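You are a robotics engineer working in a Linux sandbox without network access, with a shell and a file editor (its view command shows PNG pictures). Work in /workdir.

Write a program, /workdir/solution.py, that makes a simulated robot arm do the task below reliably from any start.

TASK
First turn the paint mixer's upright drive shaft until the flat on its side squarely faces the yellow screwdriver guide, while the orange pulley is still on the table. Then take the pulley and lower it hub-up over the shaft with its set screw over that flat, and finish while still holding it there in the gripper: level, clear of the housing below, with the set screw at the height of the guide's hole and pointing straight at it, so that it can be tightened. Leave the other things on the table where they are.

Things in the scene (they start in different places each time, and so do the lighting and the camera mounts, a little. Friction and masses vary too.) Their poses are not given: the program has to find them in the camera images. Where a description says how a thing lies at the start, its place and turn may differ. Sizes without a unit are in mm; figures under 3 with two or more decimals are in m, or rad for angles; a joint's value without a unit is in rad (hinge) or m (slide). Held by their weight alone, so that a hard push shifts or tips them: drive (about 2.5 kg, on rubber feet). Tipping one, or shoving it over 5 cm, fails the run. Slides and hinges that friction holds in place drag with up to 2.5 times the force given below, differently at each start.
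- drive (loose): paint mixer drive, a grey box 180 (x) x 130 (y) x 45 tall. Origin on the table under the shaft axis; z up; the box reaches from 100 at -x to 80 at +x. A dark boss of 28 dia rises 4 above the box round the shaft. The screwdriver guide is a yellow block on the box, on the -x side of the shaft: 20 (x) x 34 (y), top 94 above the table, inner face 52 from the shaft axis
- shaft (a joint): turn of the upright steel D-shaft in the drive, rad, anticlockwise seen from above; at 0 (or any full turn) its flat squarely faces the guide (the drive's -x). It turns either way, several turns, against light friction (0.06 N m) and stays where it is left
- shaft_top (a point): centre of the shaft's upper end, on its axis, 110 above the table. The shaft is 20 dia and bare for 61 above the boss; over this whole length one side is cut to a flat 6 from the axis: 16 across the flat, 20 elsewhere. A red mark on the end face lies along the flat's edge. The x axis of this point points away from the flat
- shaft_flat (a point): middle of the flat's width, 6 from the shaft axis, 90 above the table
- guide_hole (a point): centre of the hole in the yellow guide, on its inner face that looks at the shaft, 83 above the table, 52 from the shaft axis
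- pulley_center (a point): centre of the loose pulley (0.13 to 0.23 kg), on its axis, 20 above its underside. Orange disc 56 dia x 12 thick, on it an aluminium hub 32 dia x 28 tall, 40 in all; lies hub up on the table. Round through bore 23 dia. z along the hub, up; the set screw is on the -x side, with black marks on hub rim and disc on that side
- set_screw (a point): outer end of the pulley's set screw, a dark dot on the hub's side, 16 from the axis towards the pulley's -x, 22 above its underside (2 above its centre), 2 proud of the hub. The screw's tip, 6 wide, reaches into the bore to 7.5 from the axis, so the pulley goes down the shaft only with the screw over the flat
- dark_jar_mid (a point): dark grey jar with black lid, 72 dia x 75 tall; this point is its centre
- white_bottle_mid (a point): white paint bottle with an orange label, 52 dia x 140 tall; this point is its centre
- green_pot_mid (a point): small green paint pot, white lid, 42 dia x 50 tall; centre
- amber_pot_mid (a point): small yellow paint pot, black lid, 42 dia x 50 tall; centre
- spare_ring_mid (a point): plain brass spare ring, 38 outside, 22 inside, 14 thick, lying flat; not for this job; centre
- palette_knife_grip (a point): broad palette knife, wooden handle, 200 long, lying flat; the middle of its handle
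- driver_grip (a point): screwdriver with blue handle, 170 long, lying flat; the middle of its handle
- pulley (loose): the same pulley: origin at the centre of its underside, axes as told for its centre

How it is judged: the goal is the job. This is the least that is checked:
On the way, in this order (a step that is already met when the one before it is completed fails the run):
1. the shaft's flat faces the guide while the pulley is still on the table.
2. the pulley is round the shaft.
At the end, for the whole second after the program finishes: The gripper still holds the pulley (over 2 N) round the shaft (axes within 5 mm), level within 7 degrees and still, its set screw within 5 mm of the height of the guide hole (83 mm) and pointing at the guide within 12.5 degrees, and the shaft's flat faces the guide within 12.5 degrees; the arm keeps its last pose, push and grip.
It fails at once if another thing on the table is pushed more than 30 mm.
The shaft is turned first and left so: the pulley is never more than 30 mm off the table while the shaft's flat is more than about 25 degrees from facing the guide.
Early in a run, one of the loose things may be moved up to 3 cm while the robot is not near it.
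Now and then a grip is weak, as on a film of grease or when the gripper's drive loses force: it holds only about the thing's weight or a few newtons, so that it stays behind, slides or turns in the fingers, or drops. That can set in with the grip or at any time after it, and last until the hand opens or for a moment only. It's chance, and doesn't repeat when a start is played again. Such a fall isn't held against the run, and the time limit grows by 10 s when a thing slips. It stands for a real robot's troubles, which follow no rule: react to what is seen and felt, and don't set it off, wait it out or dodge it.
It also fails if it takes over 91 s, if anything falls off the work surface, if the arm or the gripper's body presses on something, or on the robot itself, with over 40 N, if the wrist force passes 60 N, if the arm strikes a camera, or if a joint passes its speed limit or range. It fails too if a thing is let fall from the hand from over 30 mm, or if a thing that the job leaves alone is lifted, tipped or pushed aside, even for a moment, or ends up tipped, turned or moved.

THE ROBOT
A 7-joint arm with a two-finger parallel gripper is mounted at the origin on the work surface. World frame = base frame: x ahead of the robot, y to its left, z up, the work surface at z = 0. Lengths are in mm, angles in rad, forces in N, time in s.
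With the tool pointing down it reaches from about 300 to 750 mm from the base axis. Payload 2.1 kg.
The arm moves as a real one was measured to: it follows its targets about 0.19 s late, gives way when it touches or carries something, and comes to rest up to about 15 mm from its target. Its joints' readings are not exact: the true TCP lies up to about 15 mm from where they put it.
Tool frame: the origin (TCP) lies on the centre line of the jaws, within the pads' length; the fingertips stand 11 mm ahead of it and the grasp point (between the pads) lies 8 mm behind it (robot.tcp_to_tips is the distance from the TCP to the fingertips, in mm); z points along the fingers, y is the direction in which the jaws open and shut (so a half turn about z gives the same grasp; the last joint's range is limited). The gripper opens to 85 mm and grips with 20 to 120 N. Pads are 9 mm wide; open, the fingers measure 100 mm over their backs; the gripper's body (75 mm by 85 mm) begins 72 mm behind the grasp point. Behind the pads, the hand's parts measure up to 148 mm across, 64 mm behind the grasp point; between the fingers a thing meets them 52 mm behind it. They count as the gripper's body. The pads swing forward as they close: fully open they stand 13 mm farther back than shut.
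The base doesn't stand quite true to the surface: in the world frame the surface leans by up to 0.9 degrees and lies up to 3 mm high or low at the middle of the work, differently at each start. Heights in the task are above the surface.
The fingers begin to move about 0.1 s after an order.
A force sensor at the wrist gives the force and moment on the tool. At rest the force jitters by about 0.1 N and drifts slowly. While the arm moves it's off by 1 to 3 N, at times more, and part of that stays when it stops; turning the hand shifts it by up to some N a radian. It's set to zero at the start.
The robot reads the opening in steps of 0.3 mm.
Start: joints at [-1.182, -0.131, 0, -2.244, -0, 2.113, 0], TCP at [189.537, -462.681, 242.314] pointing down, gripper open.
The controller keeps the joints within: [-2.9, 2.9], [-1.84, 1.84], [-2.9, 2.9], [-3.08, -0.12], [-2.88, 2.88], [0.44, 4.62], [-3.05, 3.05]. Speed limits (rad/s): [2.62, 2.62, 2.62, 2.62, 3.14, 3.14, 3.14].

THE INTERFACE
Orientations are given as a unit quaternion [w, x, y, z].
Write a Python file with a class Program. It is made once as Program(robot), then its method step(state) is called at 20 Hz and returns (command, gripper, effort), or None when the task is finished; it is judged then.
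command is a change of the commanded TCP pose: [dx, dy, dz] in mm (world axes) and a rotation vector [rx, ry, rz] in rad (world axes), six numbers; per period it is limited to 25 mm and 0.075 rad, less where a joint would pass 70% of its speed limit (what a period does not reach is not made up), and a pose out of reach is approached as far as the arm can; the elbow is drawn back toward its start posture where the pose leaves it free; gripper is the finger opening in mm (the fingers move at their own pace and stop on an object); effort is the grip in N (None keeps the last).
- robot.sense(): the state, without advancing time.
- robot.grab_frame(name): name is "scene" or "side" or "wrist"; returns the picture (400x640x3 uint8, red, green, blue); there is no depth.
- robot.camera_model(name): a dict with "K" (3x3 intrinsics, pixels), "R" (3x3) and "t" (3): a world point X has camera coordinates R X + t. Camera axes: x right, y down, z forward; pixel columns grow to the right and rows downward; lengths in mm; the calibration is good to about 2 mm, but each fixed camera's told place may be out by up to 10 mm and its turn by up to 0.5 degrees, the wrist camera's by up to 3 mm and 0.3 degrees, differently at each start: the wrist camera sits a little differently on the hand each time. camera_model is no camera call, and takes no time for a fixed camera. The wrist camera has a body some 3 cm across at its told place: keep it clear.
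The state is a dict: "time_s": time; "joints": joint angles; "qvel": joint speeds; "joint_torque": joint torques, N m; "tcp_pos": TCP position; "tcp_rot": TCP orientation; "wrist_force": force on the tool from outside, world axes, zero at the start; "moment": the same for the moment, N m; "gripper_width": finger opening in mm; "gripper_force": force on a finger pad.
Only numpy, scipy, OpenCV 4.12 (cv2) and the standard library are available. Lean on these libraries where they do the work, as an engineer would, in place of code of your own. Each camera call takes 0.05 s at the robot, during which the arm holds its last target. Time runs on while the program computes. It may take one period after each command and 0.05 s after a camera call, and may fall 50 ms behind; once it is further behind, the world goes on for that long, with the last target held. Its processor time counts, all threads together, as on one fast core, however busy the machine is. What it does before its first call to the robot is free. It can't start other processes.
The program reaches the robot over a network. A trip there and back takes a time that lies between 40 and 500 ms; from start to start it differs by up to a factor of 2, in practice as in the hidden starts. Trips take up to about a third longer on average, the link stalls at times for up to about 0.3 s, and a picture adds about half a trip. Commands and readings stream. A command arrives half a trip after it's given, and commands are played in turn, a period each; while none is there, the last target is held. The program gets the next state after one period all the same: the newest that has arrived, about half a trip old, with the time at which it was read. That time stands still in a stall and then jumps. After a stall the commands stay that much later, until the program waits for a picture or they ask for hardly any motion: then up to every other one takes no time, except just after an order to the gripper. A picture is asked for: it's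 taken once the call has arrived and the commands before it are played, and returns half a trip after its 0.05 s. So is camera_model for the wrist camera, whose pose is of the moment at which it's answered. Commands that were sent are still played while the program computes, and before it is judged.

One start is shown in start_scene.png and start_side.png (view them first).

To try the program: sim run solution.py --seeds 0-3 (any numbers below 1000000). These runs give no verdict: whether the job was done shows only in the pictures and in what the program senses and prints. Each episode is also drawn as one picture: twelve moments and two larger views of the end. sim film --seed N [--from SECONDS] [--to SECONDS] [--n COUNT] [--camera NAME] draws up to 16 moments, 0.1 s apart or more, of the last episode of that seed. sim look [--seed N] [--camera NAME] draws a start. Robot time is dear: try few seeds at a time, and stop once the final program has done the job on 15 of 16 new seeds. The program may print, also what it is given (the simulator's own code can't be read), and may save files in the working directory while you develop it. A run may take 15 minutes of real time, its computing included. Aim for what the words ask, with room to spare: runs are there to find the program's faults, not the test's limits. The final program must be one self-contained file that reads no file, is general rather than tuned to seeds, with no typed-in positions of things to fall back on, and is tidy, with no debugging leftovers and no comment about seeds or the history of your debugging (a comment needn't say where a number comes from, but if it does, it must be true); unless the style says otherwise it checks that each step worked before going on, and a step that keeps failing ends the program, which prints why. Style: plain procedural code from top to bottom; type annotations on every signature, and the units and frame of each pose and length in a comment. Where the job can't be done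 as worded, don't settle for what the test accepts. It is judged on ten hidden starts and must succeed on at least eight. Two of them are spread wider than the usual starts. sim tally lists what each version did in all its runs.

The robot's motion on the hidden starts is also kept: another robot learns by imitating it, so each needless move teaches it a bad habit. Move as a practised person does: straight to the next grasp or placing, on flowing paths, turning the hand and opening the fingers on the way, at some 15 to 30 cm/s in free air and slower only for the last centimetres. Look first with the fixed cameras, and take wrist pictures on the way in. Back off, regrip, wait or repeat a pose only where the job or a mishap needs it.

```bash
cd /workdir; ls -la; sim --help; nproc; python3 -V
```

View /workdir/start_scene.png

View /workdir/start_side.png

```text
total 760
drwxr-xr-x  3 agent agent   4096 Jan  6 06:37 .
drwxr-xr-x 23 root  root    4096 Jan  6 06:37 ..
drwxr-xr-x  2 agent agent   4096 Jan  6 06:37 pics
-rw-r--r--  1 agent agent 381343 Jan  1  1970 start_scene.png
-rw-r--r--  1 agent agent 379523 Jan  1  1970 start_side.png
usage: sim [-h] {run,look,film,tally} ...

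positional arguments:
  {run,look,film,tally}

options:
  -h, --help            show this help message and exit
4
Python 3.13.15
```

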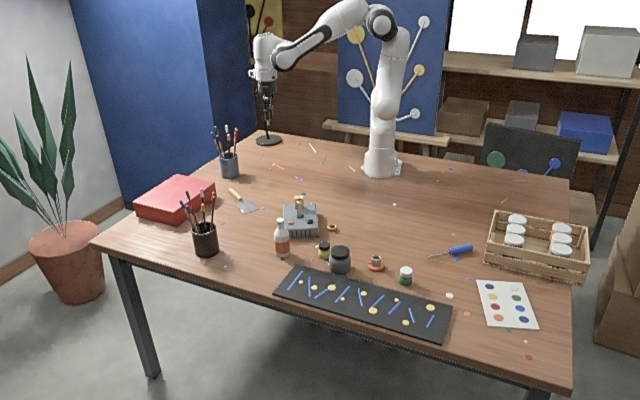

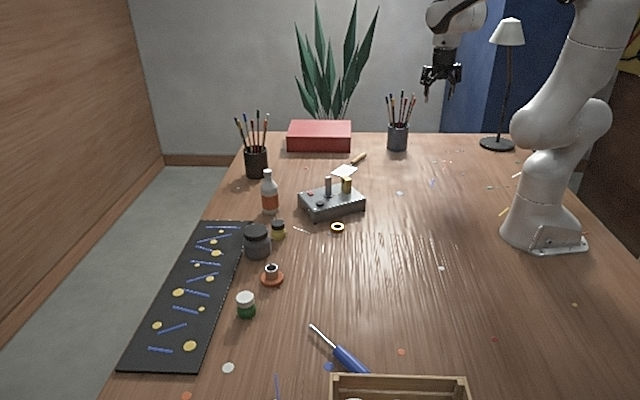

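```bash
cd /workdir; for c in run look film tally; do sim $c --help; done; ls pics; python3 -c "import matplotlib, PIL"; pip list 2>/dev/null
```

```text
usage: sim run [-h] [--seeds SEEDS] [--film] program

positional arguments:
  program

options:
  -h, --help     show this help message and exit
  --seeds SEEDS
  --film
usage: sim look [-h] [--seed SEED] [--camera CAMERA]

options:
  -h, --help       show this help message and exit
  --seed SEED
  --camera CAMERA
usage: sim film [-h] [--seed SEED] [--from START] [--to STOP] [--n N]
                [--camera CAMERA]

options:
  -h, --help       show this help message and exit
  --seed SEED
  --from START
  --to STOP
  --n N
  --camera CAMERA
usage: sim tally [-h] [program]

positional arguments:
  program

options:
  -h, --help  show this help message and exit
Traceback (most recent call last):
  File "<string>", line 1, in <module>
    import matplotlib, PIL
ModuleNotFoundError: No module named 'matplotlib'
```

```bash
cd /workdir; mkdir -p d; cat > probe0.py <<'E'
import numpy as np, cv2, pickle, time, os
class Program:
    def __init__(s, robot):
        s.r=robot
        print([a for a in dir(robot) if not a.startswith('_')], robot.tcp_to_tips)
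    def step(s, st):
        d={'st':st}
        for n in ['scene','side','wrist']:
            d[n]=(s.r.grab_frame(n), s.r.camera_model(n)); print(n, s.r.sense()['time_s'])
        print(st, [d[n][1] for n in ['scene','side','wrist']])
        pickle.dump(d,open('d/start_%d.pkl'%(time.time()*1000),'wb'))
        return None
E
sim run probe0.py --seeds 0-0; ls d pics; sim look --seed 1 --camera wrist
```

```text
seed 0: ran (1.72 s)
  peaks (forces smoothed over 0.04 s; joint_speed as a share of its limit): {'wrist_N': 0.07, 'joint_speed': 0.0}
  printed:
    ['Unreachable', 'camera_model', 'grab_frame', 'sense', 'tcp_to_tips'] 11.0
    scene 0.1
    side 0.2083
    wrist 0.4
    {'time_s': 0.0, 'joints': array([-1.18199598e+00, -1.31462283e-01,  8.45422963e-05, -2.24347991e+00,
           -1.21645246e-07,  2.11269300e+00,  2.44807180e-06]), 'qvel': array([-0.00157625, -0.00085306, -0.00138341, -0.00079603,  0.00036056,
            0.00260279,  0.00146784]), 'joint_torque': array([ -0.10486857, -26.13691331,  -0.23128469,  23.10183452,
             0.68716163,   2.3698576 ,   0.02679473]), 'tcp_pos': array([ 189.64576877, -462.83430303,  242.60003327]), 'tcp_rot': array([ 1.92786198e-04,  8.30407660e-01, -5.57156176e-01,  2.77298844e-04]), 'wrist_force': array([0., 0., 0.]), 'moment': array([-0.00266024, -0.00172074, -0.00400142]), 'gripper_force': 0.0, 'gripper_width': 85.39999999999999} [{'K': array([[462.01963857,   0.        , 325.48891987],
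           [  0.        , 462.01963857, 206.76508258],
           [  0.        ,   0.        ,   1.        ]]), 'R': array([[-0.39493457,  0.91851839,  0.01872574],
           [ 0.48689022,  0.22654561, -0.84357276],
           [-0.77907932, -0.32403867, -0.53668832]]), 't': array([ 237.20020236, -193.6515772 , 2129.40970369])}, {'K': array([[411.3389508 ,   0.        , 327.96490285],
           [  0.        , 411.3389508 , 200.02438395],
           [  0.        ,   0.        ,   1.        ]]), 'R': array([[-0.99760665, -0.06913145, -0.00134994],
           [-0.03414105,  0.50946479, -0.85981395],
           [ 0.06012793, -0.85771002, -0.51060568]]), 't': array([ 573.46555738,  104.16479716, 1151.84205801])}, {'K': array([[393.5632873 ,   0.        , 317.09844295],
           [  0.        , 393.5632873 , 205.2569647 ],
           [  0.        ,   0.        ,   1.        ]]), 'R': array([[ 9.25226889e-01,  3.79414080e-01, -3.98478124e-04],
           [ 3.63149219e-01, -8.85258739e-01,  2.90584945e-01],
           [ 1.09899263e-01, -2.69001711e-01, -9.56849116e-01]]), 't': array([  16.33811836, -516.2562017 ,  265.49739057])}]
1 run
d:
start_1799217508560.pkl

pics:
picture: /workdir/pics/look_1.png
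```

```bash
cd /workdir; for s in 1 2 3 4 5 6 7 8; do sim look --seed $s --camera side; done; ls pics; python3 -c "
import cv2
print(cv2.imread('pics/look_1.png').shape)
import pickle,glob,numpy as np
from scipy.spatial.transform import Rotation as R
d=pickle.load(open(glob.glob('d/start*')[0],'rb'))
for n in ['scene','side','wrist']:
  m=d[n][1]; print(n,-m['R'].T@m['t'])
q=d['st']['tcp_rot'];T=R.from_quat(q,scalar_first=True).as_matrix();m=d['wrist'][1]
print(T, T.T@(-m['R'].T@m['t']-d['st']['tcp_pos']), T.T@m['R'].T)
cv2.imwrite('d/w.png',d['wrist'][0][...,::-1])
"
```

View /workdir/d/w.png

```text
picture: /workdir/pics/look_2.png
picture: /workdir/pics/look_3.png
picture: /workdir/pics/look_4.png
picture: /workdir/pics/look_5.png
picture: /workdir/pics/look_6.png
picture: /workdir/pics/look_7.png
picture: /workdir/pics/look_8.png
picture: /workdir/pics/look_9.png
look_1.png
look_2.png
look_3.png
look_4.png
look_5.png
look_6.png
look_7.png
look_8.png
look_9.png
(400, 640, 3)
scene [1846.94469348  516.00925186  975.02836203]
side [506.39147102 974.52267943 678.47358271]
wrist [ 143.18360222 -391.79997381  404.06373369]
[[ 3.79153837e-01 -9.25333619e-01  2.45718126e-04]
 [-9.25333406e-01 -3.79153917e-01 -6.29179798e-04]
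 [ 6.75366209e-04  1.11847443e-05 -9.99999772e-01]] [ -83.23769938   16.06186653 -161.51977355] [[-2.81466717e-04  9.57045155e-01  2.89938774e-01]
 [-9.99999885e-01 -3.81612635e-04  2.88867328e-04]
 [ 3.87103376e-04 -2.89938659e-01  9.57045153e-01]]
```

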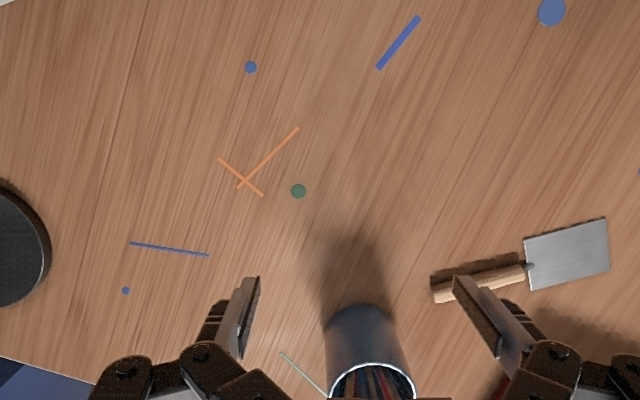

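```bash
cd /workdir; python3 -c "
import cv2,numpy as np
I=[cv2.imread('pics/look_%d.png'%i) for i in range(1,10)]
cv2.imwrite('d/m.png',np.vstack([np.hstack(I[i:i+3]) for i in (0,3,6)]))"
```

View /workdir/d/m.png

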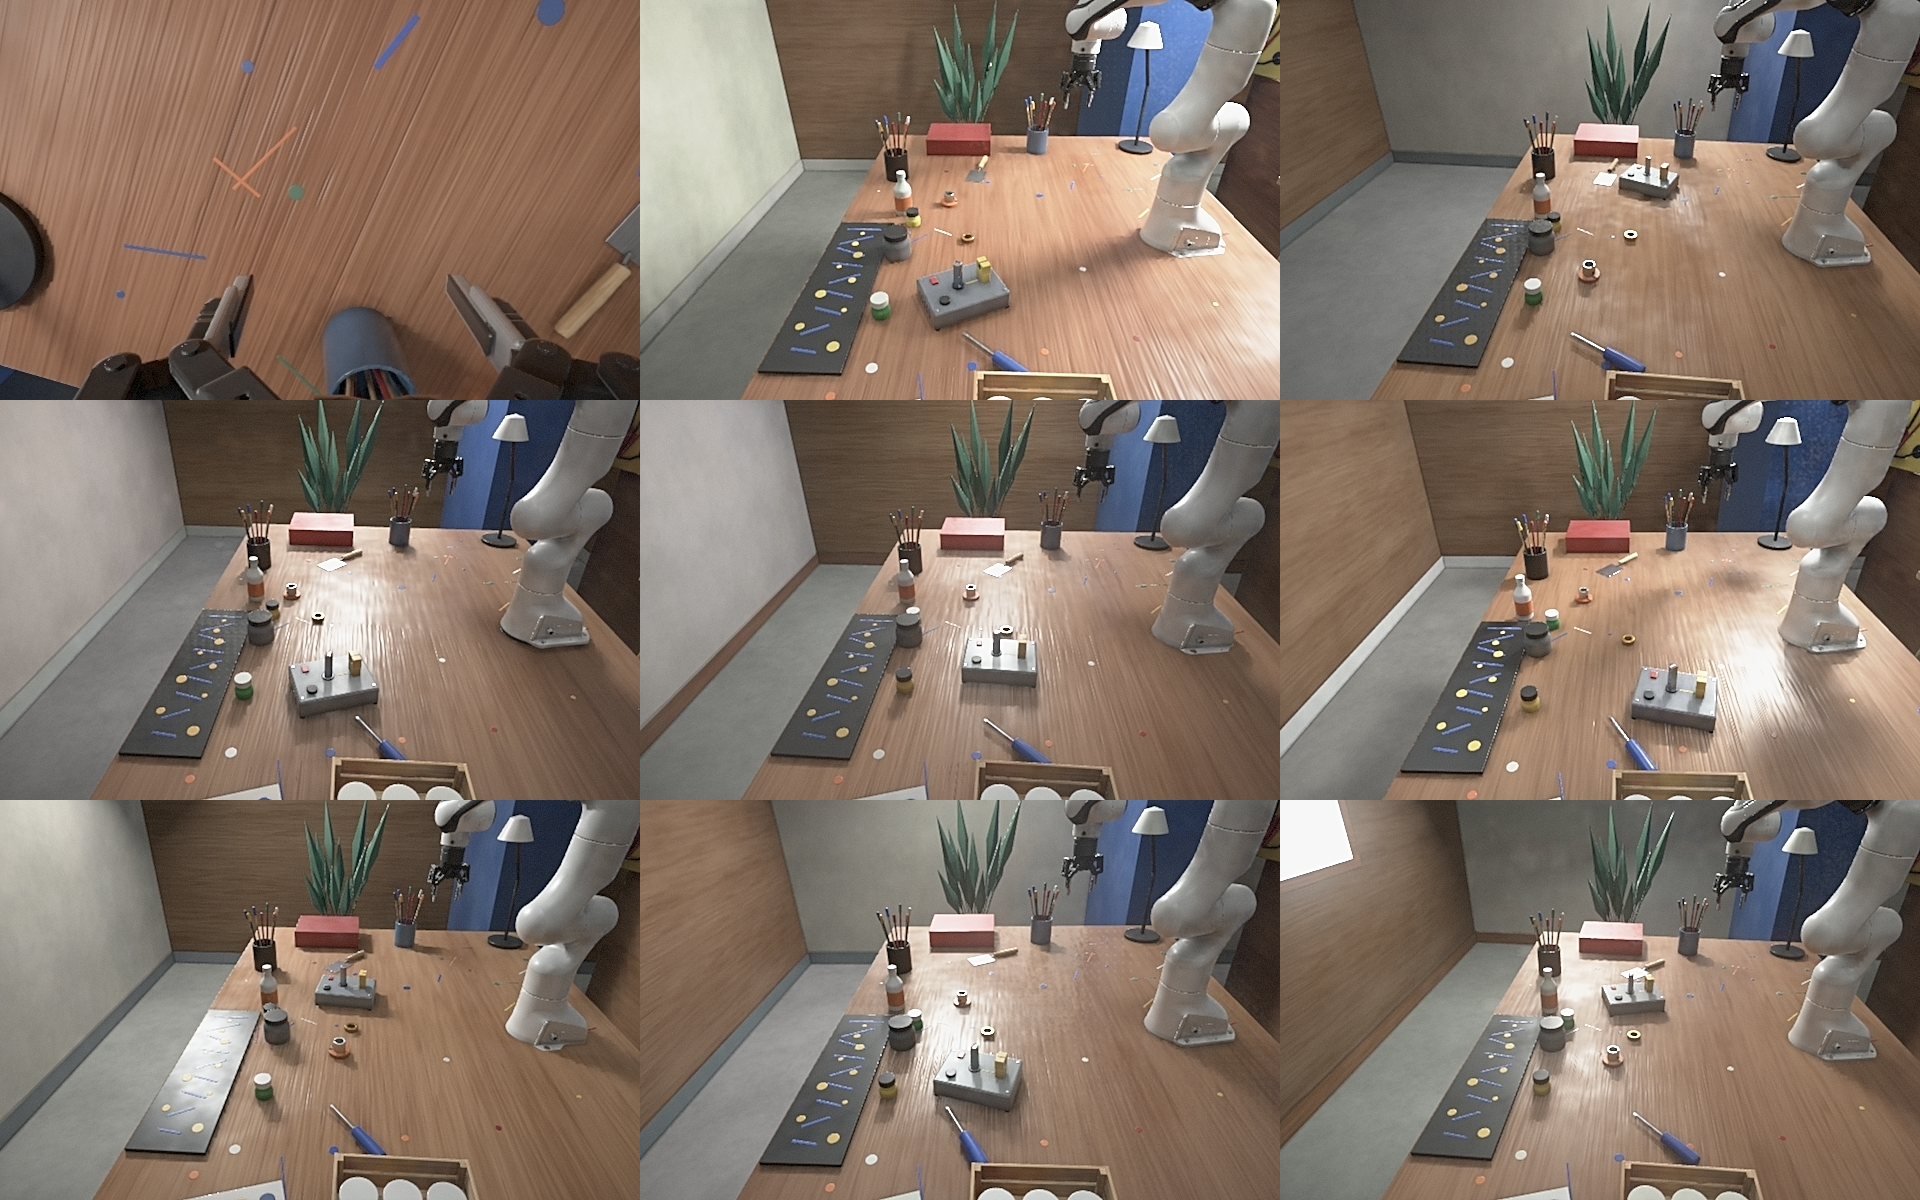

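```bash
cd /workdir; rm d/start*; cat > probe0.py <<'E'
import numpy as np, cv2, pickle, time, os
class Program:
    def __init__(s, robot):
        s.r=robot
    def step(s, st):
        d={'st':st}
        for n in ['scene','side','wrist']:
            d[n]=(s.r.grab_frame(n), s.r.camera_model(n))
        pickle.dump(d,open('d/start_%d.pkl'%(time.time()*1000),'wb'))
        return None
E
for s in 0 1 2 3 4 5 6 7 8 9 10 11; do sim run probe0.py --seeds $s | head -1; mv d/start_*.pkl d/s$s.pkl; done
cat > rect.py <<'E'
import cv2,numpy as np,pickle
def rect(img,m,z=12,res=2):
    xs=np.arange(250,800,res);ys=np.arange(-450,450,res)
    X,Y=np.meshgrid(xs,ys,indexing='ij');P=np.stack([X,Y,X*0+z],-1)@m['R'].T+m['t'];P=P@m['K'].T
    return cv2.remap(img,(P[...,0]/P[...,2]).astype('f4'),(P[...,1]/P[...,2]).astype('f4'),cv2.INTER_CUBIC)
rows=[]
for s in range(0,12,2):
    r=[]
    for k in (s,s+1):
        d=pickle.load(open(f'd/s{k}.pkl','rb'))
        r+=[rect(*d[n]) for n in('scene','side')]
    rows.append(np.hstack(r))
cv2.imwrite('d/m.png',np.vstack(rows)[...,::-1])
E
python3 rect.py
```

View /workdir/d/m.png

```text
seed 0: ran (1.72 s)
seed 1: ran (1.82 s)
seed 2: ran (1.87 s)
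seed 3: ran (1.72 s)
seed 4: ran (1.79 s)
seed 5: ran (1.86 s)
seed 6: ran (1.74 s)
seed 7: ran (1.71 s)
seed 8: ran (1.83 s)
seed 9: ran (1.71 s)
seed 10: ran (1.7 s)
seed 11: ran (1.9 s)
```

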